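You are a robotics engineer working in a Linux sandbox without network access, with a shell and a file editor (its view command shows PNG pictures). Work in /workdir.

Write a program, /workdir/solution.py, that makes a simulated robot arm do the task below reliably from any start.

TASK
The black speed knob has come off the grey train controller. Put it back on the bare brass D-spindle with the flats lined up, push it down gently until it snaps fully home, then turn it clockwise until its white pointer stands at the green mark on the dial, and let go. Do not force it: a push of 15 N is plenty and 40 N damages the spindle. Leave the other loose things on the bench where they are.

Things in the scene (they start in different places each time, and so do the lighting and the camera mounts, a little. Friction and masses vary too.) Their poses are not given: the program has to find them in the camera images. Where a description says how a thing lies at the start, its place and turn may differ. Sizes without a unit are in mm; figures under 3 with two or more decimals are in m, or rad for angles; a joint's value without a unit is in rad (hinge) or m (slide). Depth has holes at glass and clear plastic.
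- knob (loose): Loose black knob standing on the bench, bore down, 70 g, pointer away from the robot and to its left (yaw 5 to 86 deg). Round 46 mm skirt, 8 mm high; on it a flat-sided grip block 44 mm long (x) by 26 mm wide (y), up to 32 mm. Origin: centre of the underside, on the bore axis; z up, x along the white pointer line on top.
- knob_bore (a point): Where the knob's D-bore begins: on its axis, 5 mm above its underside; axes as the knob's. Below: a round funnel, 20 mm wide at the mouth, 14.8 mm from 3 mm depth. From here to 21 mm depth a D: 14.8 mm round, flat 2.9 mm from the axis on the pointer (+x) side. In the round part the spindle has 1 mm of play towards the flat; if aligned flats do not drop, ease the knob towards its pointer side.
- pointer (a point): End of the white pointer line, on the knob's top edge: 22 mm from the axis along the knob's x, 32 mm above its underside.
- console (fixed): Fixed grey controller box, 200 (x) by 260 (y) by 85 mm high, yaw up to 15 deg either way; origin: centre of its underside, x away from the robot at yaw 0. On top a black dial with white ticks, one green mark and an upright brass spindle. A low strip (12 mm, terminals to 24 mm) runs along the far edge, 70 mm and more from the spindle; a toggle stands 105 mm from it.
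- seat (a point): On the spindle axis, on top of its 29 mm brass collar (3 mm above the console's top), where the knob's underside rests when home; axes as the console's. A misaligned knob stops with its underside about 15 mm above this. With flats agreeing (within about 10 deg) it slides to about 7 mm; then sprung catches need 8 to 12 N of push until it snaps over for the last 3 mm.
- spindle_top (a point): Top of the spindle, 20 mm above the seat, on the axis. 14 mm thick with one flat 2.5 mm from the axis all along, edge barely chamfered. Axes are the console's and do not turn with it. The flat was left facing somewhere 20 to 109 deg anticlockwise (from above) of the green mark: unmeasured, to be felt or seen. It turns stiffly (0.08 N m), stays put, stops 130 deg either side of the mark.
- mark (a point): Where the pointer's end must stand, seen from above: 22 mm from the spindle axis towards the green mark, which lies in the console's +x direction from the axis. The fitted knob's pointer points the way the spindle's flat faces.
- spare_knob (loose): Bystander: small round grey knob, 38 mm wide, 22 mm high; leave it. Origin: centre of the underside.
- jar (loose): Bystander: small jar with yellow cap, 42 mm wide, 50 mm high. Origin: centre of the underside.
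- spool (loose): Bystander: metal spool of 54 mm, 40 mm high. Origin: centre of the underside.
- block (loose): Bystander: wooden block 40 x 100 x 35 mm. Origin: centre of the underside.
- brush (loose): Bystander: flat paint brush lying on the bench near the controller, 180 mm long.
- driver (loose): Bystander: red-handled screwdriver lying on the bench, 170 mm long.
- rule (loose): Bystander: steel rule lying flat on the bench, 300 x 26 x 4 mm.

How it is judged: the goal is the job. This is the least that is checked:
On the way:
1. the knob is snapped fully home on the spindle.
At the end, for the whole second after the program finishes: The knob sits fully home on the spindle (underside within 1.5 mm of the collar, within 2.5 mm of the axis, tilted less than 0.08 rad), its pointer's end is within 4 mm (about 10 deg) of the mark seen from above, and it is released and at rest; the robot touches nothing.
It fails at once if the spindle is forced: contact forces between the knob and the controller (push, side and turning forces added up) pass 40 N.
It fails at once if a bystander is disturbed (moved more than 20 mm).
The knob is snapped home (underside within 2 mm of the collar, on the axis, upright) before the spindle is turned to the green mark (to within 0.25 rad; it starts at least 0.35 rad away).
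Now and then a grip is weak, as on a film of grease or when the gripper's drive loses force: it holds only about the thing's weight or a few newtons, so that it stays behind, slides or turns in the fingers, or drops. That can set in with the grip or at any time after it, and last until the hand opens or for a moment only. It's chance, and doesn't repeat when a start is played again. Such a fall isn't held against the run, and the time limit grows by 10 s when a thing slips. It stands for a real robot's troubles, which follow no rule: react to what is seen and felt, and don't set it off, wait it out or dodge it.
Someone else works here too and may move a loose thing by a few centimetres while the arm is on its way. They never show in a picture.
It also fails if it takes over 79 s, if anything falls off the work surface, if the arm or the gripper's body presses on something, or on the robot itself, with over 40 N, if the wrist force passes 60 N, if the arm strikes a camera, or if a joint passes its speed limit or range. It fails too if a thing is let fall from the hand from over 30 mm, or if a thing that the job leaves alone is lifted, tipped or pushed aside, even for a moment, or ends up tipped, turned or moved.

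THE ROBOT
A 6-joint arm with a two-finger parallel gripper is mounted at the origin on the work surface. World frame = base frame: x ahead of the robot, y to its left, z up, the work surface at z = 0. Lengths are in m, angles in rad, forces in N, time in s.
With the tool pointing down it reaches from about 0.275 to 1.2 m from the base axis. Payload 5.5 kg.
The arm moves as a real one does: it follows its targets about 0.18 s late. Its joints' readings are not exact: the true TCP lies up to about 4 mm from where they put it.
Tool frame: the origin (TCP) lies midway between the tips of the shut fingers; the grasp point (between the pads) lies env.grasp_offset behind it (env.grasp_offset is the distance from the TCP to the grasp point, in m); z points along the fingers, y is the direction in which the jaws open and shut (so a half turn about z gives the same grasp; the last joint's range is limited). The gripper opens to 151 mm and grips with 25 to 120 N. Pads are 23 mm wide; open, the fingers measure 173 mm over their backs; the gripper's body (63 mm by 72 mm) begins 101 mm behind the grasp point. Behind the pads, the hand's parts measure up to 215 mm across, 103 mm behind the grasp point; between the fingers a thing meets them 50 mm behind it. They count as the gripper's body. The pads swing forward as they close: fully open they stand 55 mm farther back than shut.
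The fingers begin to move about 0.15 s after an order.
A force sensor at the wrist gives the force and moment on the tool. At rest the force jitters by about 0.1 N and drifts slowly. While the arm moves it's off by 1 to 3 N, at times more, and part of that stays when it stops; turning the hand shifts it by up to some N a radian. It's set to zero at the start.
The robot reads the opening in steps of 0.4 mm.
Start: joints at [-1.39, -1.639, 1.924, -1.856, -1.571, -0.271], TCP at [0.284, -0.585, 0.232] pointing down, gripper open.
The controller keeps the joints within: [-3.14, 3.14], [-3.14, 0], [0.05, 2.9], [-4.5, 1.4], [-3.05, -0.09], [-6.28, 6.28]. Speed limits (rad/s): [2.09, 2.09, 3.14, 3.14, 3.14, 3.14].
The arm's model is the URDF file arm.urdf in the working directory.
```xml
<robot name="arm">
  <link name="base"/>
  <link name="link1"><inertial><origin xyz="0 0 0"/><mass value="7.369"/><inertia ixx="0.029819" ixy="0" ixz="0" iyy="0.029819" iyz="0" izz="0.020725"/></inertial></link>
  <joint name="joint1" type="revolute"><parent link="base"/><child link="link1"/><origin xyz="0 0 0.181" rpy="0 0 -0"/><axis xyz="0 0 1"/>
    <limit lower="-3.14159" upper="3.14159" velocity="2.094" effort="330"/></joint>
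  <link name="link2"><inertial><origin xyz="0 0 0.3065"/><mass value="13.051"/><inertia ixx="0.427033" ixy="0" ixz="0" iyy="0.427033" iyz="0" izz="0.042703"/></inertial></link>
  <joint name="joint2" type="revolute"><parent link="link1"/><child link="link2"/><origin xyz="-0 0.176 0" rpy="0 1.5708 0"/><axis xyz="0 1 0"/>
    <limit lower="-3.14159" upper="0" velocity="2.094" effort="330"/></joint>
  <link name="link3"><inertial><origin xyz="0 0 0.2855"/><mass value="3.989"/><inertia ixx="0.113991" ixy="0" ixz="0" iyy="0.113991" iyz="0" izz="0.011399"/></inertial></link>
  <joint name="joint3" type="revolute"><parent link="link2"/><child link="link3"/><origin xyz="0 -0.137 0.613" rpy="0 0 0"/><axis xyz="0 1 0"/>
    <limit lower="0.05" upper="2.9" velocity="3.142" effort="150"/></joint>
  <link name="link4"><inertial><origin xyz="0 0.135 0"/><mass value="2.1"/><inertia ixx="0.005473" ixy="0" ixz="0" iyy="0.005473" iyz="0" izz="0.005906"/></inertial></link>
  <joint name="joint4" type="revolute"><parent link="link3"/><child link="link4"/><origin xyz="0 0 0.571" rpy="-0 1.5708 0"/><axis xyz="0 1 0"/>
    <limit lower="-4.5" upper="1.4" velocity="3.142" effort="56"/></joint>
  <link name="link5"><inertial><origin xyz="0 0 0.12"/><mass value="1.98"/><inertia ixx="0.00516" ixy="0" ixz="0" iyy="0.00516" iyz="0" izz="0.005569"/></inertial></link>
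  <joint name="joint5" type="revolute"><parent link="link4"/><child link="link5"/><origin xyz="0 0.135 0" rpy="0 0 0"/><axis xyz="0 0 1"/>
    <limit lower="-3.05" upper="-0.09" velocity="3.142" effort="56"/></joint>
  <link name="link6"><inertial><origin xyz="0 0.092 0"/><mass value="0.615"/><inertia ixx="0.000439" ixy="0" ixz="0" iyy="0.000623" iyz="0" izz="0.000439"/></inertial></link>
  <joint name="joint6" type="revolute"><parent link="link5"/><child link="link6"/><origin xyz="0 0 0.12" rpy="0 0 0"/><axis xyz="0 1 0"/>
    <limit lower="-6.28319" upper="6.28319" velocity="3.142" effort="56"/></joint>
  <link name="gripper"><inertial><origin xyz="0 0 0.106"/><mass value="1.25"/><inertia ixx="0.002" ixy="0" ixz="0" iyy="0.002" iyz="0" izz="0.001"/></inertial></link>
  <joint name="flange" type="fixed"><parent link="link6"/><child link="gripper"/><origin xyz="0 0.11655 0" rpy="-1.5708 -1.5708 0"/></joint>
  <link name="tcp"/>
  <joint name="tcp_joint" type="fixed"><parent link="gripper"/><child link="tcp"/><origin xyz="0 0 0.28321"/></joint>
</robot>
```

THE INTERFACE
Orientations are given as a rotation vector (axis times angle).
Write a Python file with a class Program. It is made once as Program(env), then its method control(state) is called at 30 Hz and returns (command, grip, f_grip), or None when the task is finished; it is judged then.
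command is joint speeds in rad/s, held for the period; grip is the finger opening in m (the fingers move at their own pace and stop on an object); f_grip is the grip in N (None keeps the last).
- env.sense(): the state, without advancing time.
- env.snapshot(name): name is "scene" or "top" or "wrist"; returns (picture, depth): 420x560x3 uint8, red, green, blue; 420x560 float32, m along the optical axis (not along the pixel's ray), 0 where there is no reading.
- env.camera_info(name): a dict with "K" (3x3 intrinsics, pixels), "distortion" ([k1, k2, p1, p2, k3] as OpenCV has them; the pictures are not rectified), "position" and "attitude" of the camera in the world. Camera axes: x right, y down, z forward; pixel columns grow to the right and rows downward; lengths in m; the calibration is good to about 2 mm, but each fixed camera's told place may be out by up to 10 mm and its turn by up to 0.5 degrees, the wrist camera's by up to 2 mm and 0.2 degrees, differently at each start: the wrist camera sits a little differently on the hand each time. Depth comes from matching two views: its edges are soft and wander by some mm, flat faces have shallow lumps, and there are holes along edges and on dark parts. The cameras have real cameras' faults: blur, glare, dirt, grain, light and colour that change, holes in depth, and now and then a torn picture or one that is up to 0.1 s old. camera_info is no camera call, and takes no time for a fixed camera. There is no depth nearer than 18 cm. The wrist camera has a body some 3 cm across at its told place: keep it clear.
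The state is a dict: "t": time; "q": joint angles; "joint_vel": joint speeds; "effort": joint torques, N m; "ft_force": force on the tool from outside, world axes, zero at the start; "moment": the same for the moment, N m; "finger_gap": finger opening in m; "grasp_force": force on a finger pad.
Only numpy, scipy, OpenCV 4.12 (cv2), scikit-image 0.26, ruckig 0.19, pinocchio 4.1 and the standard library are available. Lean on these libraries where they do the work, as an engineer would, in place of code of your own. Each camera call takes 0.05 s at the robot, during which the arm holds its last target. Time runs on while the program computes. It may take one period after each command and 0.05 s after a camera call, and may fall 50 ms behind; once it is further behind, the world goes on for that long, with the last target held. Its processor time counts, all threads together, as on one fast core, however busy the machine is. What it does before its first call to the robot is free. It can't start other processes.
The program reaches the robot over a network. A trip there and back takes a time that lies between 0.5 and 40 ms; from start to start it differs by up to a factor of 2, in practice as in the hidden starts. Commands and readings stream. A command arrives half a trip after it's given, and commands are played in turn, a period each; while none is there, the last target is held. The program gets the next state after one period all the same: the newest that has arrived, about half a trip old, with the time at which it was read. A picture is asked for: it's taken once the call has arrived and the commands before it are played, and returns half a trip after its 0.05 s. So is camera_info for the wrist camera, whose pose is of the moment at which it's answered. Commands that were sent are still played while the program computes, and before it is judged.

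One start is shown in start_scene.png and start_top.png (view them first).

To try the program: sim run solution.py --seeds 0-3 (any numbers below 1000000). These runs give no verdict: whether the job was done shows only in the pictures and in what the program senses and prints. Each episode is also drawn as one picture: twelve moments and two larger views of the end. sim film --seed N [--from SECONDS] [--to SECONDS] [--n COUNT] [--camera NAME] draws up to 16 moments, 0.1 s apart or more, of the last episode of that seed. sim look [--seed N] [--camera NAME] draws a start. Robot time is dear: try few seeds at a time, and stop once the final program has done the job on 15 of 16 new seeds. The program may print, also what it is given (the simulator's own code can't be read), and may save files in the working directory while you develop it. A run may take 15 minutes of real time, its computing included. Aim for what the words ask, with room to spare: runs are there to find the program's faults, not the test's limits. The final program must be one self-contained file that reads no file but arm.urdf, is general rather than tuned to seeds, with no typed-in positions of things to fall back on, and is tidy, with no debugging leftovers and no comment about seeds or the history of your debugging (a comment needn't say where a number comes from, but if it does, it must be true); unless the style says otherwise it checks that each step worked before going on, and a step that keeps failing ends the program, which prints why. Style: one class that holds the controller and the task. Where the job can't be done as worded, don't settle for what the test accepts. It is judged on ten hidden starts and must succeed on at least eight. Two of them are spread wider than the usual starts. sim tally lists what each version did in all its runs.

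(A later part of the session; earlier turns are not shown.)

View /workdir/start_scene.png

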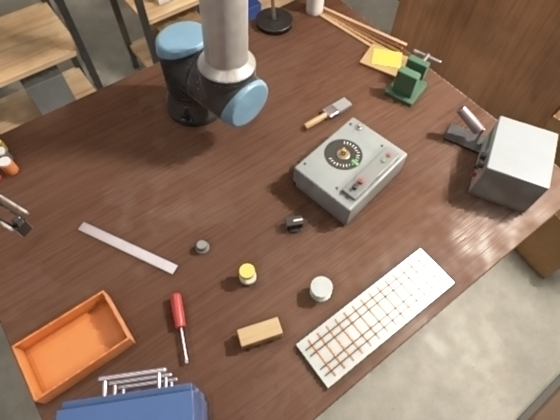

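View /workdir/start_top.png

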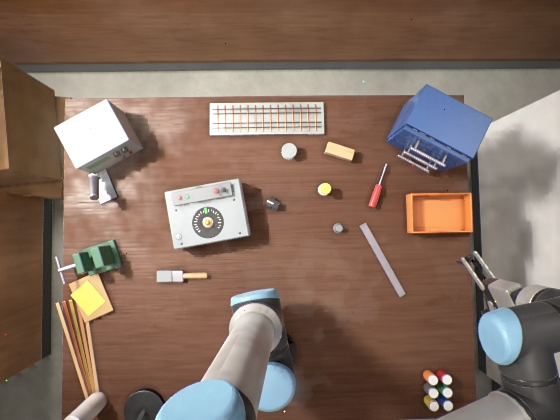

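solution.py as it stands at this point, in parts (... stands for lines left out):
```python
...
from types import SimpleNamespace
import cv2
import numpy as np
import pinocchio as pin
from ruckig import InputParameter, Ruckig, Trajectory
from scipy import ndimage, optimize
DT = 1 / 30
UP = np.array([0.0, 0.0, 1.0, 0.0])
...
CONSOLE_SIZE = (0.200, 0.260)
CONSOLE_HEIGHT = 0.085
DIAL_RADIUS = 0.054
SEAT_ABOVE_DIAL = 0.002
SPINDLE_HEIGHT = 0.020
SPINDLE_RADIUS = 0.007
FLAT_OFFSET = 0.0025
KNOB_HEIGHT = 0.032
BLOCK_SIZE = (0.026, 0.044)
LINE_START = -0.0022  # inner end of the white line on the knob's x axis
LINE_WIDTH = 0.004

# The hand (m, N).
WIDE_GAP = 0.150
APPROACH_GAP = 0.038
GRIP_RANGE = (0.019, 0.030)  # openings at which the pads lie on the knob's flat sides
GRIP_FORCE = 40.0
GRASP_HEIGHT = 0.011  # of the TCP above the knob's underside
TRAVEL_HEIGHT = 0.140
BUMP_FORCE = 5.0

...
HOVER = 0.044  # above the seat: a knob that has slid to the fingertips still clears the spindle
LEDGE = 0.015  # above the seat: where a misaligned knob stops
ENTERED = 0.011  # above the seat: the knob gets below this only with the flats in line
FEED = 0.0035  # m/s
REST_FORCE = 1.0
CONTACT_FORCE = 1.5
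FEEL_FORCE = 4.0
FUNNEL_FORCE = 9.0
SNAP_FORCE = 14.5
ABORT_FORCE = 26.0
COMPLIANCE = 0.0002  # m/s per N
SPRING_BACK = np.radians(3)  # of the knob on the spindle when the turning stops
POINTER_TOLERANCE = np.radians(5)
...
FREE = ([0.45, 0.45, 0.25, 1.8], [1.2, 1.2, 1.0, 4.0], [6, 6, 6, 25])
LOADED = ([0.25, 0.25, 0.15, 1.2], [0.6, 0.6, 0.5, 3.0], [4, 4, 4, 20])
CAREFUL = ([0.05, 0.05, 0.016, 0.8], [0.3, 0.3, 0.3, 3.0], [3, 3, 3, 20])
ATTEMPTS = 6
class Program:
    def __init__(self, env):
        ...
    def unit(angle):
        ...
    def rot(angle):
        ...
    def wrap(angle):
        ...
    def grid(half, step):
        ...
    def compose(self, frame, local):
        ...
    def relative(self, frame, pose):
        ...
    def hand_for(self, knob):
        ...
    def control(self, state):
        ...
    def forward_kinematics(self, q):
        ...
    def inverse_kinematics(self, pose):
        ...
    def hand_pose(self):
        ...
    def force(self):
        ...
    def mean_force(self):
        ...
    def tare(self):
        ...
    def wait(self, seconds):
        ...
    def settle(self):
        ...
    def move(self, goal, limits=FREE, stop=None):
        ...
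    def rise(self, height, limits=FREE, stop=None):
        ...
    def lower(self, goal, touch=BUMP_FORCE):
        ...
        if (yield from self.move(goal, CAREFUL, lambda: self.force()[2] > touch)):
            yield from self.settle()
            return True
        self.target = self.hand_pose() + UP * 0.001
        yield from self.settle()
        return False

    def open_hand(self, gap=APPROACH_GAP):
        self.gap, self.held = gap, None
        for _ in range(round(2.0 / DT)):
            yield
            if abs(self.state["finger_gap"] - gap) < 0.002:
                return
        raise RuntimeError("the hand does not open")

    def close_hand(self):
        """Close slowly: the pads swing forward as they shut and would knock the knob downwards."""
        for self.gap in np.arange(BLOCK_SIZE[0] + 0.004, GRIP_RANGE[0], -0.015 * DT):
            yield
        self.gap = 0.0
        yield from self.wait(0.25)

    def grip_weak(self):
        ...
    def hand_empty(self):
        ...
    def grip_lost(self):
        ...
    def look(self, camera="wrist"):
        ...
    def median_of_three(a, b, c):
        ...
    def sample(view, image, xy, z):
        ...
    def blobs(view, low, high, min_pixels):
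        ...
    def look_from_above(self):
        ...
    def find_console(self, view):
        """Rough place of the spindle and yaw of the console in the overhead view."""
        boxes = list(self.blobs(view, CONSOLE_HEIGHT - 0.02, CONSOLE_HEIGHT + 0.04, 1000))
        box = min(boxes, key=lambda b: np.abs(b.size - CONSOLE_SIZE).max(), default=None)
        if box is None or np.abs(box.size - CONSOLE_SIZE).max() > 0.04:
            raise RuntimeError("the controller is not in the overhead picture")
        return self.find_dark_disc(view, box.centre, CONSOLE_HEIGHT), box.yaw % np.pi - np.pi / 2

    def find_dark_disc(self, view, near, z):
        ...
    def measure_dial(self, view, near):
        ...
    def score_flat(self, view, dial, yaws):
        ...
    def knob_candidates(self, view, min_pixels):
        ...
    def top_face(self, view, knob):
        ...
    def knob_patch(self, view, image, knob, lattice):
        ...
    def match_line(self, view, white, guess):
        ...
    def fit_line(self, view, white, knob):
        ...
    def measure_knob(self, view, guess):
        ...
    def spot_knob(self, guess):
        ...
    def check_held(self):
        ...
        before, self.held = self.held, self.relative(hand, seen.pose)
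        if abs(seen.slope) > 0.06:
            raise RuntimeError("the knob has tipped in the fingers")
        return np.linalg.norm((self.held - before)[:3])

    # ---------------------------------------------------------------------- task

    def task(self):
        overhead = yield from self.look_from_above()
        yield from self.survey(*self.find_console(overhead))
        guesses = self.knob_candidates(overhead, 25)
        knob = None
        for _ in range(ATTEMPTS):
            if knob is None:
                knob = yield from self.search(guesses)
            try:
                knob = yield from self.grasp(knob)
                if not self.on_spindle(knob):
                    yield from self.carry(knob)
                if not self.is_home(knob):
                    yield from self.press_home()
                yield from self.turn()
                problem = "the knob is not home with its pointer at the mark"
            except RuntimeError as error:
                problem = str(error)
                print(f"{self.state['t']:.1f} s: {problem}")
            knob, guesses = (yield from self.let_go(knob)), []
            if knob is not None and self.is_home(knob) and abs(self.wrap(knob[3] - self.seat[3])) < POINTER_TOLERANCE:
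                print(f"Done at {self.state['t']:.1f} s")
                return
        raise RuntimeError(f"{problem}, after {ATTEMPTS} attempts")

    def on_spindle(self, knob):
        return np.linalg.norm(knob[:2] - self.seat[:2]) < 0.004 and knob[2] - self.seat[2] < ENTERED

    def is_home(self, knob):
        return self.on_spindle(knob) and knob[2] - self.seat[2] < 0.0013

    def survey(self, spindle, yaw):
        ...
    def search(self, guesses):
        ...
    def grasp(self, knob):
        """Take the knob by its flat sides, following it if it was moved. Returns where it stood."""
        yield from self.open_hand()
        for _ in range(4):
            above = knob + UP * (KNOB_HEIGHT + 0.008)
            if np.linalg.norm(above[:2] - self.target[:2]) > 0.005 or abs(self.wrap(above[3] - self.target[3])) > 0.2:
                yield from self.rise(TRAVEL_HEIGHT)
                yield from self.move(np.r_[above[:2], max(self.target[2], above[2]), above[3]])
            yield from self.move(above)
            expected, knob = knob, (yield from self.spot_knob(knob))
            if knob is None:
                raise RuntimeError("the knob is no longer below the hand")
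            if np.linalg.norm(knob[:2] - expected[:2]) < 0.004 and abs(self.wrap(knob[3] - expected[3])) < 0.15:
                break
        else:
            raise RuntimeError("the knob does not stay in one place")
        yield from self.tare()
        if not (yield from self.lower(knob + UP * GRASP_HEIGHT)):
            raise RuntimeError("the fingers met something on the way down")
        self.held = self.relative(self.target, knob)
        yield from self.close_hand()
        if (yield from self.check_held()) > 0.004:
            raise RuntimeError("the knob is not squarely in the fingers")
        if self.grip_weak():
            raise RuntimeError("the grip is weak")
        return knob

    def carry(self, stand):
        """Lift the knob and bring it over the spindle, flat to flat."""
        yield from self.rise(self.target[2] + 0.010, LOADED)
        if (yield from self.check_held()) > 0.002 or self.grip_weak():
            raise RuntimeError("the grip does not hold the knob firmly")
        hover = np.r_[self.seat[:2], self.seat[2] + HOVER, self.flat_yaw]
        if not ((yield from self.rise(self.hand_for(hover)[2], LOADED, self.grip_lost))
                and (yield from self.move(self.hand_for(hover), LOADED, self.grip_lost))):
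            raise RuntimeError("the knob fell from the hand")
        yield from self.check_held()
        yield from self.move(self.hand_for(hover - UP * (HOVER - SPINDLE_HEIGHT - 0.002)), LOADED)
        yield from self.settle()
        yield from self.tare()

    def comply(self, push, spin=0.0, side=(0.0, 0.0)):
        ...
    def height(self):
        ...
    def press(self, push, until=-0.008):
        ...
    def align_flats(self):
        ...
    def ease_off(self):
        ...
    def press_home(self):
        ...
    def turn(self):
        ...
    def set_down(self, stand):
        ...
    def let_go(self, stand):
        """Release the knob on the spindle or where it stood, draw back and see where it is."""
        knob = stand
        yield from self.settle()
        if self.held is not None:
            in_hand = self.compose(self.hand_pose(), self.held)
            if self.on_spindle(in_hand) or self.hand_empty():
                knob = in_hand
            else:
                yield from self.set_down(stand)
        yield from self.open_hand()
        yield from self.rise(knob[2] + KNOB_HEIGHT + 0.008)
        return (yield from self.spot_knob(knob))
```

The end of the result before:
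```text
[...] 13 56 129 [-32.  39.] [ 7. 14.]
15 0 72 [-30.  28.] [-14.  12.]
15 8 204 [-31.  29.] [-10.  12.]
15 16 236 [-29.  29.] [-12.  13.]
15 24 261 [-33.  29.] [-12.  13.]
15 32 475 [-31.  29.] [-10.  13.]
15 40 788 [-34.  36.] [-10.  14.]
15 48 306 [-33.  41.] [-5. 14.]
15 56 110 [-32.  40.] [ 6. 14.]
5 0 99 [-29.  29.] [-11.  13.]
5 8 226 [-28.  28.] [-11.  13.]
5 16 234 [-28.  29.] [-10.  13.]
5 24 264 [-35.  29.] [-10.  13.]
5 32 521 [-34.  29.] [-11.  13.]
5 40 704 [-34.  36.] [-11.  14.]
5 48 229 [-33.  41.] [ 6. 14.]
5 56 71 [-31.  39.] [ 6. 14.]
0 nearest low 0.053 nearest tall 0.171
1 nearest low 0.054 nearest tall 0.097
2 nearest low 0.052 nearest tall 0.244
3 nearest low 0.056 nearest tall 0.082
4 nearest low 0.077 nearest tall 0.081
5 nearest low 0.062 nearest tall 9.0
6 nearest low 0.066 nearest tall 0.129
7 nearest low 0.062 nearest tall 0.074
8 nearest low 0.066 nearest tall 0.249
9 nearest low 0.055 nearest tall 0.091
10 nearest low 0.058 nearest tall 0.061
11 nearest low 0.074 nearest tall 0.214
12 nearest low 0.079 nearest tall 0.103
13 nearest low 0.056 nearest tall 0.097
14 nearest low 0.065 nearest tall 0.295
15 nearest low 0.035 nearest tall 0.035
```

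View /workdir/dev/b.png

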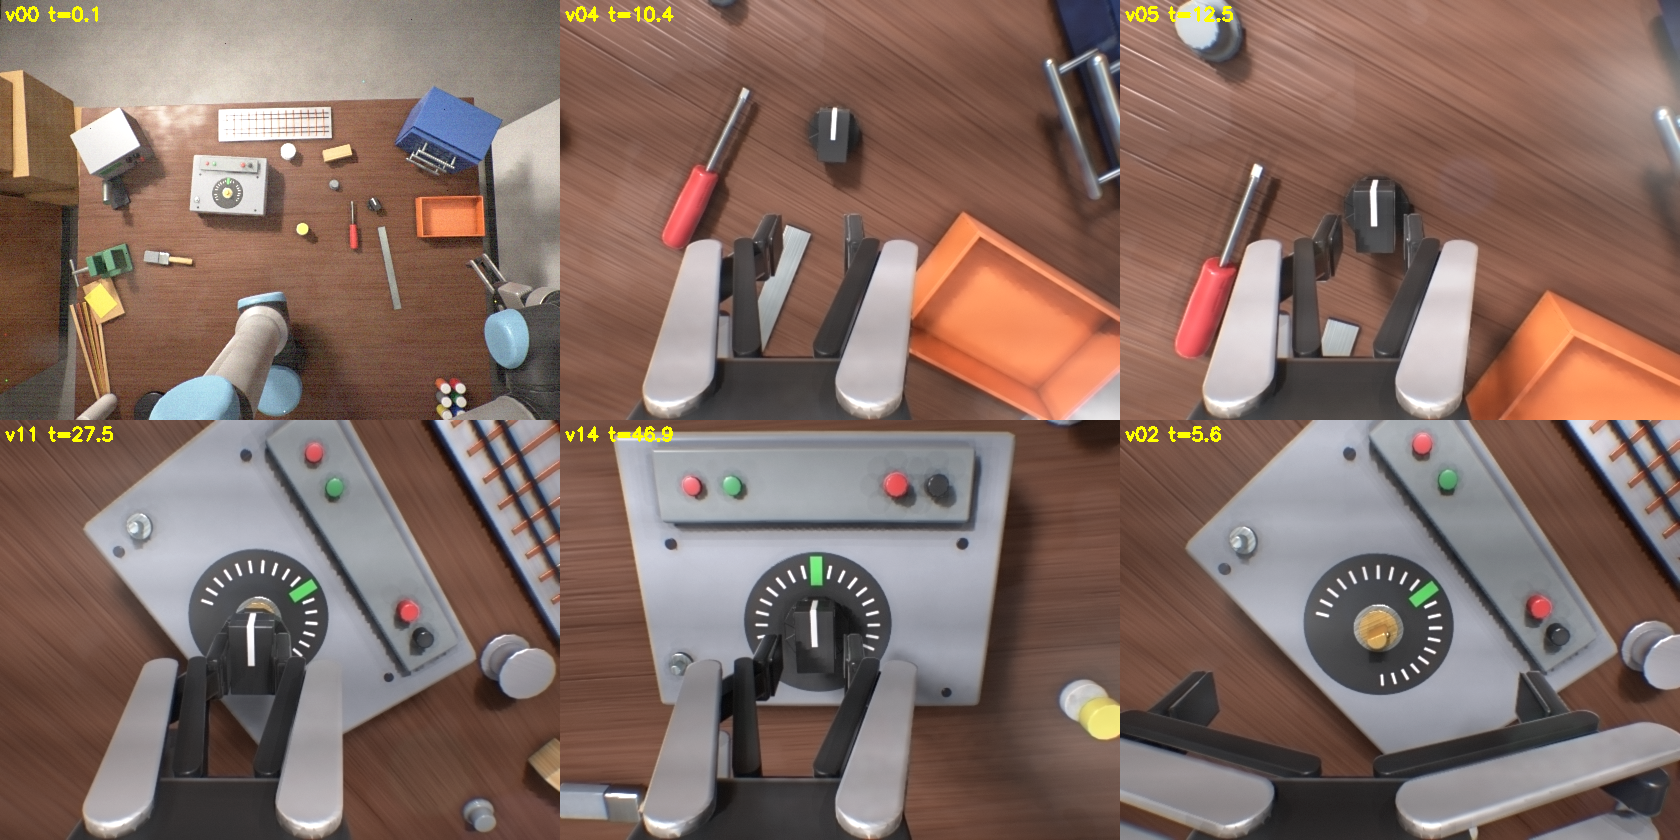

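```bash
cd /workdir; python - <<'E'
s=open('solution.py').read()
def rep(a,b):
    global s
    assert a in s,a
    s=s.replace(a,b)
rep("APPROACH_GAP = 0.038","APPROACH_GAP = 0.035")
rep('''        yield from self.open_hand()
        yield from self.rise(knob[2]''','''        yield from self.open_hand(max(APPROACH_GAP, self.state["finger_gap"] + 0.010))
        yield from self.rise(knob[2]''')
rep("def open_hand(self, gap=APPROACH_GAP)","def open_hand(self, gap)")
rep("yield from self.open_hand()","yield from self.open_hand(APPROACH_GAP)")
rep("CONSOLE_SIZE).max() > 0.04:","CONSOLE_SIZE).max() > 0.07:")
rep('''        for self.gap in np.arange(BLOCK_SIZE[0] + 0.004, GRIP_RANGE[0], -0.015 * DT):
            yield
''','''        for gap in np.arange(GRIP_RANGE[1], GRIP_RANGE[0], -0.015 * DT):
            self.gap = gap
            yield
''')
a=s.index("    def task"); b=s.index("    def on_spindle")
s=s[:a]+'''    def task(self):
        """Each attempt starts from where the knob is seen and ends by letting go and looking again."""
        overhead = yield from self.look_from_above()
        yield from self.survey(*self.find_console(overhead))
        knob = yield from self.search(self.knob_candidates(overhead, 25))
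        for _ in range(ATTEMPTS):
            if knob is None:
                knob = yield from self.search([])
            try:
                knob = yield from self.grasp(knob)
                if not self.on_spindle(knob):
                    yield from self.carry()
                if not self.is_home(knob):
                    yield from self.press_home()
                yield from self.turn()
            except RuntimeError as error:
                print(f"{self.state['t']:.1f} s: {error}")
            knob = yield from self.let_go(knob)
            if knob is not None and self.is_home(knob):
                miss = self.relative(self.seat, knob)
                print(f"{self.state['t']:.1f} s: knob released {miss[2] * 1000:+.1f} mm above the seat, "
                      f"pointer {np.degrees(miss[3]):+.1f} deg from the mark")
                if abs(miss[3]) < POINTER_TOLERANCE:
                    return
        raise RuntimeError(f"the knob is not home with its pointer at the mark after {ATTEMPTS} attempts")

'''+s[b:]
rep("def carry(self, stand)","def carry(self)")
open('solution.py','w').write(s)
E
cat solution.py; awk 'length>120' solution.py
```

```bash
cd /workdir; sim run solution.py --seeds 100-103
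```

```text
"""Put the speed knob back on its D-spindle, snap it home and turn it to the green mark.

The hand always points down, so a pose is an array (x, y, z, yaw). A knob's pose is that of the
centre of its underside, with the yaw of its pointer. The task is a generator that yields once per
control period; a step that did not work raises RuntimeError.
"""
from types import SimpleNamespace

import cv2
import numpy as np
import pinocchio as pin
from ruckig import InputParameter, Ruckig, Trajectory
from scipy import ndimage, optimize

DT = 1 / 30
UP = np.array([0.0, 0.0, 1.0, 0.0])

# The things (m).
CONSOLE_SIZE = (0.200, 0.260)
CONSOLE_HEIGHT = 0.085
DIAL_RADIUS = 0.054
SEAT_ABOVE_DIAL = 0.002
SPINDLE_HEIGHT = 0.020
SPINDLE_RADIUS = 0.007
FLAT_OFFSET = 0.0025
KNOB_HEIGHT = 0.032
BLOCK_SIZE = (0.026, 0.044)
LINE_START = -0.0022  # inner end of the white line on the knob's x axis
LINE_WIDTH = 0.004

# The hand (m, N).
WIDE_GAP = 0.150
APPROACH_GAP = 0.035
GRIP_RANGE = (0.019, 0.030)  # openings at which the pads lie on the knob's flat sides
GRIP_FORCE = 40.0
GRASP_HEIGHT = 0.011  # of the TCP above the knob's underside
TRAVEL_HEIGHT = 0.140
BUMP_FORCE = 5.0

# Fitting the knob (m, N).
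HOVER = 0.044  # above the seat: a knob that has slid to the fingertips still clears the spindle
LEDGE = 0.015  # above the seat: where a misaligned knob stops
ENTERED = 0.011  # above the seat: the knob gets below this only with the flats in line
FEED = 0.0035  # m/s
REST_FORCE = 1.0
CONTACT_FORCE = 1.5
FEEL_FORCE = 4.0
FUNNEL_FORCE = 9.0
SNAP_FORCE = 14.5
ABORT_FORCE = 26.0
COMPLIANCE = 0.0002  # m/s per N
SPRING_BACK = np.radians(3)  # of the knob on the spindle when the turning stops
POINTER_TOLERANCE = np.radians(5)

# Limits of speed, acceleration and jerk for (x, y, z, yaw).
FREE = ([0.45, 0.45, 0.25, 1.8], [1.2, 1.2, 1.0, 4.0], [6, 6, 6, 25])
LOADED = ([0.25, 0.25, 0.15, 1.2], [0.6, 0.6, 0.5, 3.0], [4, 4, 4, 20])
CAREFUL = ([0.05, 0.05, 0.016, 0.8], [0.3, 0.3, 0.3, 3.0], [3, 3, 3, 20])

ATTEMPTS = 6


class Program:
    def __init__(self, env):
        self.env = env
        self.model = pin.buildModelFromUrdf("arm.urdf")
        self.data = self.model.createData()
        self.tcp = self.model.getFrameId("tcp")
        self.rays = {}
        self.state = env.sense()
        self.q_target = np.array(self.state["q"], float)
        self.target = self.hand_pose()
        self.parking = self.target.copy()  # out of the overhead camera's way
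        self.gap = WIDE_GAP
        self.camera_error = np.zeros(2)  # of the wrist camera's told place, in the hand's frame
        self.force_swing = np.zeros(2)  # the part of the force offset that turns with the hand
        self.force_zero = np.zeros(3)
        self.seat = None  # pose of the knob when home and at the mark
        self.flat_yaw = None
        self.held = None  # pose of the knob in the hand's frame
        self.steps = self.task()

    # ------------------------------------------------------------------ geometry

    @staticmethod
    def unit(angle):
        return np.stack([np.cos(angle), np.sin(angle)], -1)

    @staticmethod
    def rot(angle):
        return np.array([[np.cos(angle), -np.sin(angle)], [np.sin(angle), np.cos(angle)]])

    @staticmethod
    def wrap(angle):
        return (angle + np.pi) % (2 * np.pi) - np.pi

    @staticmethod
    def grid(half, step):
        """Points of a square lattice about the origin, x along the columns."""
        ticks = np.arange(-round(half / step), round(half / step) + 1) * step
        return np.stack(np.meshgrid(ticks, ticks), -1)

    def compose(self, frame, local):
        return frame + np.r_[self.rot(frame[3]) @ local[:2], local[2:]]

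    def relative(self, frame, pose):
        step = pose - frame
        return np.r_[self.rot(-frame[3]) @ step[:2], step[2], self.wrap(step[3])]

    def hand_for(self, knob):
        """The hand's pose that gives the held knob this pose."""
        return self.compose(knob, self.relative(self.held, np.zeros(4)))

    # ---------------------------------------------------------------- controller

    def control(self, state):
        self.state = state
        try:
            next(self.steps)
        except StopIteration:
            return None
        except RuntimeError as error:
            print(f"Gave up: {error}")
            return None
        q = self.inverse_kinematics(self.target)
        speeds = (q - self.q_target) / DT
        speeds /= max(1.0, np.max(np.abs(speeds) / (0.8 * self.model.velocityLimit)))
        self.q_target += speeds * DT
        return speeds, self.gap, GRIP_FORCE

    def forward_kinematics(self, q):
        pin.framesForwardKinematics(self.model, self.data, q)
        return self.data.oMf[self.tcp]

    def inverse_kinematics(self, pose):
        goal = pin.SE3(pin.rpy.rpyToMatrix(np.pi, 0.0, pose[3]), pose[:3])
        q = self.q_target.copy()
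        for _ in range(3):
            error = pin.log6(self.forward_kinematics(q).actInv(goal)).vector
            jacobian = pin.computeFrameJacobian(self.model, self.data, q, self.tcp)
            q += np.linalg.solve(jacobian, error)
        return np.clip(q, self.model.lowerPositionLimit + 0.02, self.model.upperPositionLimit - 0.02)

    def hand_pose(self):
        frame = self.forward_kinematics(np.asarray(self.state["q"], float))
        return np.r_[frame.translation, np.arctan2(frame.rotation[1, 0], frame.rotation[0, 0])]

    def force(self):
        swing = self.rot(self.hand_pose()[3]) @ self.force_swing
        return self.state["ft_force"] - np.r_[swing, 0.0] - self.force_zero

    def mean_force(self):
        total = np.zeros(3)
        for _ in range(5):
            yield
            total += self.force()
        return total / 5

    def tare(self):
        self.force_zero = self.force_zero + (yield from self.mean_force())

    def wait(self, seconds):
        for _ in range(round(seconds / DT)):
            yield

    def settle(self):
        """Wait for the arm to come to rest at its target."""
        scale = np.array([1.0, 1.0, 1.0, 0.1])
        poses = []
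        for _ in range(round(1.0 / DT)):
            yield
            poses.append(self.hand_pose())
            if len(poses) > 3:
                lag = np.linalg.norm(self.relative(self.target, poses[-1]) * scale)
                if lag < 0.0015 and np.linalg.norm(self.relative(poses[-4], poses[-1]) * scale) < 0.0002:
                    return

    def move(self, goal, limits=FREE, stop=None):
        """Send the target to a pose. Returns False if stop() came true on the way."""
        request = InputParameter(4)
        request.current_position = self.target
        request.target_position = np.r_[goal[:3], self.wrap(goal[3])]
        request.max_velocity, request.max_acceleration, request.max_jerk = limits
        path = Trajectory(4)
        Ruckig(4).calculate(request, path)
        for t in np.arange(DT, path.duration + DT, DT):
            if stop and stop():
                return False
            self.target = np.array(path.at_time(min(t, path.duration))[0])
            yield
        return True

    def rise(self, height, limits=FREE, stop=None):
        return (yield from self.move(self.target + UP * max(0.0, height - self.target[2]), limits, stop))

    def lower(self, goal, touch=BUMP_FORCE):
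        """Go down slowly and stop at a touch. Returns whether the goal was reached."""
        if (yield from self.move(goal, CAREFUL, lambda: self.force()[2] > touch)):
            yield from self.settle()
            return True
        self.target = self.hand_pose() + UP * 0.001
        yield from self.settle()
        return False

    def open_hand(self, gap):
        self.gap, self.held = gap, None
        for _ in range(round(2.0 / DT)):
            yield
            if abs(self.state["finger_gap"] - gap) < 0.002:
                return
        raise RuntimeError("the hand does not open")

    def close_hand(self):
        """Close slowly: the pads swing forward as they shut and would knock the knob downwards."""
        for gap in np.arange(GRIP_RANGE[1], GRIP_RANGE[0], -0.015 * DT):
            self.gap = gap
            yield
        self.gap = 0.0
        yield from self.wait(0.25)

    def grip_weak(self):
        return self.state["grasp_force"] < GRIP_FORCE / 2

    def hand_empty(self):
        return self.state["finger_gap"] < GRIP_RANGE[0]

    def grip_lost(self):
        return not GRIP_RANGE[0] < self.state["finger_gap"] < GRIP_RANGE[1]

    # ------------------------------------------------------------------- cameras

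    def look(self, camera="wrist"):
        """A view with the arm at rest: the median of three pictures, and their points in the world."""
        yield from self.settle()
        pictures, depths = zip(*(self.env.snapshot(camera) for _ in range(3)))
        info = self.env.camera_info(camera)
        if camera not in self.rays:
            rows, columns = np.indices(depths[0].shape, np.float32)
            pixels = np.stack([columns, rows], -1).reshape(-1, 1, 2)
            rays = cv2.undistortPoints(pixels, info["K"], info["distortion"]).reshape(*rows.shape, 2)
            self.rays[camera] = np.dstack([rays, np.ones_like(rows)])
        position = np.array(info["position"], float)
        if camera == "wrist":
            position[:2] -= self.rot(self.target[3]) @ self.camera_error
        rotation = pin.exp3(np.asarray(info["attitude"], float))
        depth = self.median_of_three(*depths)
        depth[depth == 0] = np.nan
        points = (self.rays[camera] * depth[..., None]) @ rotation.T + position
        return SimpleNamespace(rgb=self.median_of_three(*pictures).astype(np.float32), points=points,
                               position=position, rotation=rotation, K=info["K"], distortion=info["distortion"])

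    @staticmethod
    def median_of_three(a, b, c):
        return np.maximum(np.minimum(a, b), np.minimum(np.maximum(a, b), c))

    @staticmethod
    def sample(view, image, xy, z):
        """What an image of the view shows at a 2-D array of points in the level plane at height z."""
        local = (np.dstack([xy, np.full(xy.shape[:2], z)]) - view.position) @ view.rotation
        x, y = local[..., 0] / local[..., 2], local[..., 1] / local[..., 2]
        k1, k2, p1, p2, k3 = view.distortion
        r2 = x * x + y * y
        radial = 1 + r2 * (k1 + r2 * (k2 + r2 * k3))
        u = view.K[0, 0] * (x * radial + 2 * p1 * x * y + p2 * (r2 + 2 * x * x)) + view.K[0, 2]
        v = view.K[1, 1] * (y * radial + 2 * p2 * x * y + p1 * (r2 + 2 * y * y)) + view.K[1, 2]
        return cv2.remap(image, u.astype(np.float32), v.astype(np.float32), cv2.INTER_LINEAR,
                         borderMode=cv2.BORDER_REPLICATE)

    @staticmethod
    def blobs(view, low, high, min_pixels):
        """Connected patches between two heights, each with its smallest rectangle seen from above."""
        height = view.points[..., 2]
        mask = ((height > low) & (height < high)).astype(np.uint8)
        mask = cv2.morphologyEx(cv2.medianBlur(mask, 3), cv2.MORPH_OPEN, np.ones((3, 3), np.uint8))
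        labels, _ = ndimage.label(mask)
        for label, box in enumerate(ndimage.find_objects(labels), 1):
            inside = (labels[box] == label) & (height[box] > low) & (height[box] < high)
            if inside.sum() < min_pixels:
                continue
            points = view.points[box][inside]
            centre, size, degrees = cv2.minAreaRect(points[:, :2].astype(np.float32))
            yield SimpleNamespace(centre=np.array(centre), size=np.sort(size),
                                  yaw=np.radians(degrees + 90 * (size[0] < size[1])),
                                  top=np.percentile(points[:, 2], 70), colour=np.median(view.rgb[box][inside], 0))

    def look_from_above(self):
        """The overhead camera's view, with heights counted from the bench."""
        view = yield from self.look("top")
        points = view.points[::5, ::5].reshape(-1, 3)
        level, band = np.zeros(3), 0.03
        for _ in range(3):
            basis = np.c_[points[:, :2], np.ones(len(points))]
            near = np.abs(points[:, 2] - basis @ level) < band
            level = np.linalg.lstsq(basis[near], points[near, 2], rcond=None)[0]
            band /= 2
        view.points[..., 2] -= view.points[..., :2] @ level[:2] + level[2]
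        return view

    # ------------------------------------------------------- seeing the controller

    def find_console(self, view):
        """Rough place of the spindle and yaw of the console in the overhead view."""
        boxes = list(self.blobs(view, CONSOLE_HEIGHT - 0.02, CONSOLE_HEIGHT + 0.04, 1000))
        box = min(boxes, key=lambda b: np.abs(b.size - CONSOLE_SIZE).max(), default=None)
        if box is None or np.abs(box.size - CONSOLE_SIZE).max() > 0.07:
            raise RuntimeError("the controller is not in the overhead picture")
        return self.find_dark_disc(view, box.centre, CONSOLE_HEIGHT), box.yaw % np.pi - np.pi / 2

    def find_dark_disc(self, view, near, z):
        lattice = self.grid(0.11, 0.002)
        radius = np.linalg.norm(self.grid(0.06, 0.002), axis=-1)
        outside, inside = (radius > DIAL_RADIUS) & (radius < 0.062), (radius > 0.022) & (radius < DIAL_RADIUS)
        kernel = outside / outside.sum() - inside / inside.sum()
        score = cv2.filter2D(np.log(self.sample(view, view.rgb, lattice + near, z).mean(-1) + 10), -1, kernel)
        score[np.linalg.norm(lattice, axis=-1) > 0.05] = -np.inf
        return near + lattice.reshape(-1, 2)[score.argmax()]

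    def measure_dial(self, view, near):
        """The dial's centre and the direction of its green mark as a pose, or None."""
        centre = self.find_dark_disc(view, near, CONSOLE_HEIGHT)
        radius = np.linalg.norm(view.points[..., :2] - centre, axis=-1)
        heights = view.points[..., 2][(radius > 0.025) & (radius < 0.05)]
        if len(heights) < 300:
            return None
        z = np.median(heights)

        spokes = self.unit(np.radians(np.arange(0, 360, 3)))
        radii = DIAL_RADIUS + np.arange(-0.005, 0.005, 0.0001)
        for _ in range(2):
            profiles = self.sample(view, view.rgb, centre + spokes[:, None] * radii[:, None], z).mean(-1)
            rim = centre + spokes * radii[ndimage.gaussian_filter1d(profiles, 5, order=1).argmax(1), None]
            fit = optimize.least_squares(lambda p: np.linalg.norm(rim - p[:2], axis=1) - p[2],
                                         [*centre, DIAL_RADIUS], loss="cauchy", f_scale=0.0003)
            centre = fit.x[:2]
        if np.mean(np.abs(fit.fun) < 0.0006) < 0.6 or abs(fit.x[2] - DIAL_RADIUS) > 0.002:
            return None

        angles = np.radians(np.arange(-90, 90, 0.25))
        ring = centre + self.unit(angles)[:, None] * np.arange(0.034, 0.046, 0.001)[:, None]
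        red, green, blue = self.sample(view, view.rgb, ring, z).mean(1).T
        greenness = ndimage.gaussian_filter1d(green - (red + blue) / 2, 3)
< truncated lines 342-419 >
...lf, view, white, knob):
        """Refine a pose from the white line's ridge and inner end, whatever shadows lie across it."""
        xs, ys = np.arange(-0.012, 0.019, 0.0002), np.linspace(-0.006, 0.006, 61)
        patch = self.knob_patch(view, white, knob, np.stack(np.meshgrid(xs, ys), -1))
        middle, sides = patch[np.abs(ys) < 0.0012].mean(0), patch[np.abs(ys) > 0.004].mean(0)
        end = ndimage.gaussian_filter1d(np.log((middle + 10) / (sides + 10)), 3, order=1)[xs < 0.01].argmax()
        rise = ndimage.gaussian_filter1d(middle - sides, 2, order=1)
        end = np.where(np.abs(xs - xs[end]) < 0.0009, rise, -np.inf).argmax()
        along = xs > xs[end] + 0.002
        ridge = np.maximum(patch - (middle + sides) / 2, 0)[:, along] + 1e-6
        slope, offset = np.polyfit(xs[along], ys @ ridge / ridge.sum(0), 1)
        shift = xs[end] - LINE_START
        return self.compose(knob, np.array([shift, offset + slope * shift, 0.0, np.arctan(slope)]))

    def measure_knob(self, view, guess):
        """Pose and slope of the knob near a guess, from its white line and top face, or None."""
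        white = view.rgb.min(-1)
        face = self.top_face(view, guess)
        if face is None:
            return None
        score, knob = self.match_line(view, white, np.r_[guess[:2], face[0] - KNOB_HEIGHT, guess[3]])
        if score < 0.5:
            return None
        for _ in range(2):
            face = self.top_face(view, knob)
            if face is None:
                return None
            knob = self.fit_line(view, white, np.r_[knob[:2], face[0] - KNOB_HEIGHT, knob[3]])
        # A line read back to front puts half of the top face where there is none.
        heights = self.knob_patch(view, view.points[..., 2].copy(), knob, self.grid(0.018, 0.002) * (1, 0.4))
        if np.mean(heights < face[0] - 0.007) > 0.12:
            return None
        return SimpleNamespace(pose=np.r_[knob[:3], self.wrap(knob[3])], slope=face[1], score=score)

    def spot_knob(self, guess):
        """Look for the loose knob below the hand, where it is expected and then all round."""
        view = yield from self.look()
        for rough in [guess, *self.knob_candidates(view, 200)[:3]]:
            fits = [self.measure_knob(view, rough + [0, 0, 0, turn]) for turn in (0.0, np.pi)]
            if any(fits):
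                return max(filter(None, fits), key=lambda fit: fit.score).pose
        return None

    def check_held(self):
        """Measure the knob in the hand anew. Returns how far it has shifted there."""
        for _ in range(2):
            view = yield from self.look()
            hand = self.hand_pose()
            seen = None if self.grip_lost() else self.measure_knob(view, self.compose(hand, self.held))
            if seen:
                break
        else:
            raise RuntimeError("the knob is not in the hand")
        before, self.held = self.held, self.relative(hand, seen.pose)
        if abs(seen.slope) > 0.06:
            raise RuntimeError("the knob has tipped in the fingers")
        return np.linalg.norm((self.held - before)[:3])

    # ---------------------------------------------------------------------- task

    def task(self):
        """Each attempt starts from where the knob is seen and ends by letting go and looking again."""
        overhead = yield from self.look_from_above()
        yield from self.survey(*self.find_console(overhead))
        knob = yield from self.search(self.knob_candidates(overhead, 25))
        for _ in range(ATTEMPTS):
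            if knob is None:
                knob = yield from self.search([])
            try:
                knob = yield from self.grasp(knob)
                if not self.on_spindle(knob):
                    yield from self.carry()
                if not self.is_home(knob):
                    yield from self.press_home()
                yield from self.turn()
            except RuntimeError as error:
                print(f"{self.state['t']:.1f} s: {error}")
            knob = yield from self.let_go(knob)
            if knob is not None and self.is_home(knob):
                miss = self.relative(self.seat, knob)
                print(f"{self.state['t']:.1f} s: knob released {miss[2] * 1000:+.1f} mm above the seat, "
                      f"pointer {np.degrees(miss[3]):+.1f} deg from the mark")
                if abs(miss[3]) < POINTER_TOLERANCE:
                    return
        raise RuntimeError(f"the knob is not home with its pointer at the mark after {ATTEMPTS} attempts")

    def on_spindle(self, knob):
        return np.linalg.norm(knob[:2] - self.seat[:2]) < 0.004 and knob[2] - self.seat[2] < ENTERED

    def is_home(self, knob):
        return self.on_spindle(knob) and knob[2] - self.seat[2] < 0.0013

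    def survey(self, spindle, yaw):
        """See the dial with the hand turned several ways: finds the seat, the flat and the sensors' offsets."""
        yield from self.move(np.r_[spindle, self.target[2] - 0.04, yaw])
        flats = np.radians(np.arange(20, 126))
        turns, dials, forces, score = [], [], [], 0.0
        for turn in yaw + np.array([0.0, 0.9, 1.8, 1.35, 0.45, -0.45]):
            yield from self.move(np.r_[spindle, CONSOLE_HEIGHT + 0.04, turn])
            view = yield from self.look()
            dial = self.measure_dial(view, spindle)
            if dial is None:
                continue
            score += self.score_flat(view, dial, dial[3] + flats)
            spindle = dial[:2]
            turns.append(np.c_[np.eye(2), self.rot(turn)])
            dials.append(dial)
            forces.append((yield from self.mean_force())[:2])
            if len(dials) == 3:
                break
        else:
            raise RuntimeError("the dial cannot be made out")
        # Each reading is a part fixed in the world plus a part that turns with the hand.
        dials = np.array(dials)
        readings = np.c_[dials[:, :2].ravel(), np.ravel(forces)]
        fixed, turning = np.split(np.linalg.lstsq(np.vstack(turns), readings, rcond=None)[0], 2)
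        self.camera_error, self.force_swing = turning.T
        self.seat = np.r_[fixed[:, 0], dials[:, 2].mean() + SEAT_ABOVE_DIAL, np.median(dials[:, 3])]
        self.flat_yaw = self.seat[3] + flats[ndimage.gaussian_filter1d(score, 2).argmax()]

    def search(self, guesses):
        """Find the knob with the wrist camera; if the guesses fail, get new ones from the overhead camera."""
        self.gap = APPROACH_GAP
        for fresh in (False, True):
            if fresh:
                yield from self.rise(TRAVEL_HEIGHT + 0.05)
                yield from self.move(self.parking)
                guesses = self.knob_candidates((yield from self.look_from_above()), 25)
            for guess in guesses[:3]:
                height = max(TRAVEL_HEIGHT, guess[2] + KNOB_HEIGHT + 0.02)
                yield from self.rise(height)
                for stand_off in (0.015, 0.06):
                    yield from self.move(np.r_[guess[:2] - stand_off * self.unit(guess[3]), height, guess[3]])
                    knob = yield from self.spot_knob(guess)
                    if knob is not None:
                        return knob
        raise RuntimeError("the knob is not to be seen standing anywhere")

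    def grasp(self, knob):
        """Take the knob by its flat sides, following it if it was moved. Returns where it stood."""
        yield from self.open_hand(APPROACH_GAP)
        for _ in range(4):
            above = knob + UP * (KNOB_HEIGHT + 0.008)
            if np.linalg.norm(above[:2] - self.target[:2]) > 0.005 or abs(self.wrap(above[3] - self.target[3])) > 0.2:
                yield from self.rise(TRAVEL_HEIGHT)
                yield from self.move(np.r_[above[:2], max(self.target[2], above[2]), above[3]])
            yield from self.move(above)
            expected, knob = knob, (yield from self.spot_knob(knob))
            if knob is None:
                raise RuntimeError("the knob is no longer below the hand")
            if np.linalg.norm(knob[:2] - expected[:2]) < 0.004 and abs(self.wrap(knob[3] - expected[3])) < 0.15:
                break
        else:
            raise RuntimeError("the knob does not stay in one place")
        yield from self.tare()
        if not (yield from self.lower(knob + UP * GRASP_HEIGHT)):
            raise RuntimeError("the fingers met something on the way down")
        self.held = self.relative(self.target, knob)
        yield from self.close_hand()
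        if (yield from self.check_held()) > 0.004:
            raise RuntimeError("the knob is not squarely in the fingers")
        if self.grip_weak():
            raise RuntimeError("the grip is weak")
        return knob

    def carry(self):
        """Lift the knob and bring it over the spindle, flat to flat."""
        yield from self.rise(self.target[2] + 0.010, LOADED)
        if (yield from self.check_held()) > 0.002 or self.grip_weak():
            raise RuntimeError("the grip does not hold the knob firmly")
        hover = np.r_[self.seat[:2], self.seat[2] + HOVER, self.flat_yaw]
        if not ((yield from self.rise(self.hand_for(hover)[2], LOADED, self.grip_lost))
                and (yield from self.move(self.hand_for(hover), LOADED, self.grip_lost))):
            raise RuntimeError("the knob fell from the hand")
        yield from self.check_held()
        yield from self.move(self.hand_for(hover - UP * (HOVER - SPINDLE_HEIGHT - 0.002)), LOADED)
        yield from self.settle()
        yield from self.tare()

    def comply(self, push, spin=0.0, side=(0.0, 0.0)):
        """One period of force control: press the knob down, give way sideways, turn about its axis."""
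        force = self.force()
        if np.linalg.norm(force) > ABORT_FORCE:
            self.target = self.hand_pose() + UP * 0.001
            raise RuntimeError("the knob meets too much force")
        if self.grip_lost():
            raise RuntimeError("the knob has slipped in the fingers")
        lateral = force[:2] + side
        lateral *= max(0.0, 1 - 0.7 / (np.linalg.norm(lateral) + 1e-9))
        velocity = np.r_[np.clip(2 * COMPLIANCE * lateral, -FEED, FEED), 0.0, spin]
        in_the_clear = force[2] < CONTACT_FORCE < push
        velocity[2] = -FEED if in_the_clear else np.clip(COMPLIANCE * (force[2] - push), -FEED, FEED)
        self.target = self.hand_for(self.compose(self.target, self.held) + velocity * DT)
        yield

    def height(self):
        """Of the held knob above the seat."""
        return self.hand_pose()[2] + self.held[2] - self.seat[2]

    def press(self, push, until=-0.008):
        """Press down until the knob is below a height (True) or stands the push without moving (False)."""
        heights = []
        for _ in range(round(12 / DT)):
            if self.height() < until:
                return True
            yield from self.comply(push)
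            heights = heights + [self.height()] if self.force()[2] > push - 1.5 else []
            if len(heights) > 10 and abs(heights[-10] - heights[-1]) < 0.0001:
                return False
        raise RuntimeError("the push does not settle")

    def align_flats(self):
        """With the knob resting on the spindle, ease it towards its pointer and turn it until it drops."""
        dropped = min(self.height(), LEDGE) - 0.0008
        for offset in np.radians([0, 14, -14, 30, -30]):
            for period in range(round(6 / DT)):
                yaw = self.target[3] + self.held[3]
                remaining = max(self.flat_yaw + offset, self.seat[3] + 0.3) - yaw
                if abs(remaining) < 0.005 and period > 20:
                    break
                resting = self.force()[2] > FEEL_FORCE / 2
                yield from self.comply(FEEL_FORCE, np.clip(remaining / DT, -0.25, 0.25) * resting,
                                       2.5 * self.unit(yaw))
                if self.height() < dropped:
                    return
        raise RuntimeError("the flats do not line up")

    def ease_off(self):
        for _ in range(round(2 / DT)):
            if self.force()[2] < 3:
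                return
            yield from self.comply(0.0)

    def press_home(self):
        """Slide the knob down the spindle, push it over the catches, and see that it is home."""
        for _ in range(2):
            yield from self.press(FUNNEL_FORCE, until=LEDGE + 0.0015)
            if not (yield from self.press(FEEL_FORCE, until=ENTERED)):
                yield from self.check_held()
                if self.height() > ENTERED:
                    yield from self.align_flats()
            yield from self.press(SNAP_FORCE)
            yield from self.ease_off()
            yield from self.check_held()
            if self.is_home(self.compose(self.hand_pose(), self.held)):
                return
        raise RuntimeError("the knob did not snap home")

    def turn(self):
        """Turn the pointer just past the mark, then relax onto it. The play is taken up slowly."""
        yield from self.ease_off()
        sense = np.sign(self.wrap(self.seat[3] - self.target[3] - self.held[3]))
        for goal in (self.seat[3] + sense * SPRING_BACK, self.seat[3]):
            for period in range(round(10 / DT)):
                remaining = self.wrap(goal - self.target[3] - self.held[3])
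                if abs(remaining) < 0.003:
                    break
                limit = np.interp(period * DT, [0.0, 1.0, 2.0], [0.1, 0.15, 0.5])
                yield from self.comply(REST_FORCE, np.clip(6 * remaining, -limit, limit))

    def set_down(self, stand):
        """Bring the held knob back to where it stood and lower it until it touches, unless it falls."""
        above = self.hand_for(stand + UP * 0.022)
        if np.linalg.norm(above[:2] - self.target[:2]) > 0.02:
            yield from self.rise(TRAVEL_HEIGHT + 0.005, LOADED, self.hand_empty)
            yield from self.move(np.r_[above[:2], self.target[2], above[3]], LOADED, self.hand_empty)
        if self.target[2] > above[2]:
            yield from self.move(above, LOADED, self.hand_empty)
        yield from self.settle()
        if not self.hand_empty() and self.target[2] > stand[2] + GRASP_HEIGHT + 0.002:
            yield from self.tare()
            yield from self.lower(np.r_[self.target[:2], stand[2] + GRASP_HEIGHT, self.target[3]], touch=2.5)

    def let_go(self, stand):
        """Release the knob on the spindle or where it stood, draw back and see where it is."""
        knob = stand
        yield from self.settle()
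        if self.held is not None:
            in_hand = self.compose(self.hand_pose(), self.held)
            if self.on_spindle(in_hand) or self.hand_empty():
                knob = in_hand
            else:
                yield from self.set_down(stand)
        yield from self.open_hand(max(APPROACH_GAP, self.state["finger_gap"] + 0.010))
        yield from self.rise(knob[2] + KNOB_HEIGHT + 0.008)
        return (yield from self.spot_knob(knob))
```

```text
seed 100: ran (41.58 s, 0.11 s of it while the program computed)
  peaks (forces smoothed over 0.04 s; joint_speed as a share of its limit): {'wrist_N': 14.89, 'joint_speed': 0.55}
  printed:
    40.1 s: knob released -0.0 mm above the seat, pointer +0.5 deg from the mark
seed 101: ran (37.32 s, 0.11 s of it while the program computed)
  peaks (forces smoothed over 0.04 s; joint_speed as a share of its limit): {'wrist_N': 13.27, 'joint_speed': 0.52}
  printed:
    35.9 s: knob released +0.1 mm above the seat, pointer -0.3 deg from the mark
seed 102: ran (39.64 s, 0.1 s of it while the program computed)
  peaks (forces smoothed over 0.04 s; joint_speed as a share of its limit): {'wrist_N': 13.69, 'joint_speed': 0.47}; upsets: ['knob was moved 26 mm at 1.5 s']
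  printed:
    38.2 s: knob released +0.2 mm above the seat, pointer +1.9 deg from the mark
seed 103: ran (39.23 s, 0.15 s of it while the program computed)
  peaks (forces smoothed over 0.04 s; joint_speed as a share of its limit): {'wrist_N': 13.55, 'joint_speed': 0.48}; upsets: ['knob was moved 18 mm at 1.4 s']
  printed:
    37.7 s: knob released +0.1 mm above the seat, pointer +2.0 deg from the mark
seed 100 drawn, picture: /workdir/pics/film_30_100.png
seed 101 drawn, picture: /workdir/pics/film_30_101.png
seed 102 drawn, picture: /workdir/pics/film_30_102.png
seed 103 drawn, picture: /workdir/pics/film_30_103.png
4 run
```

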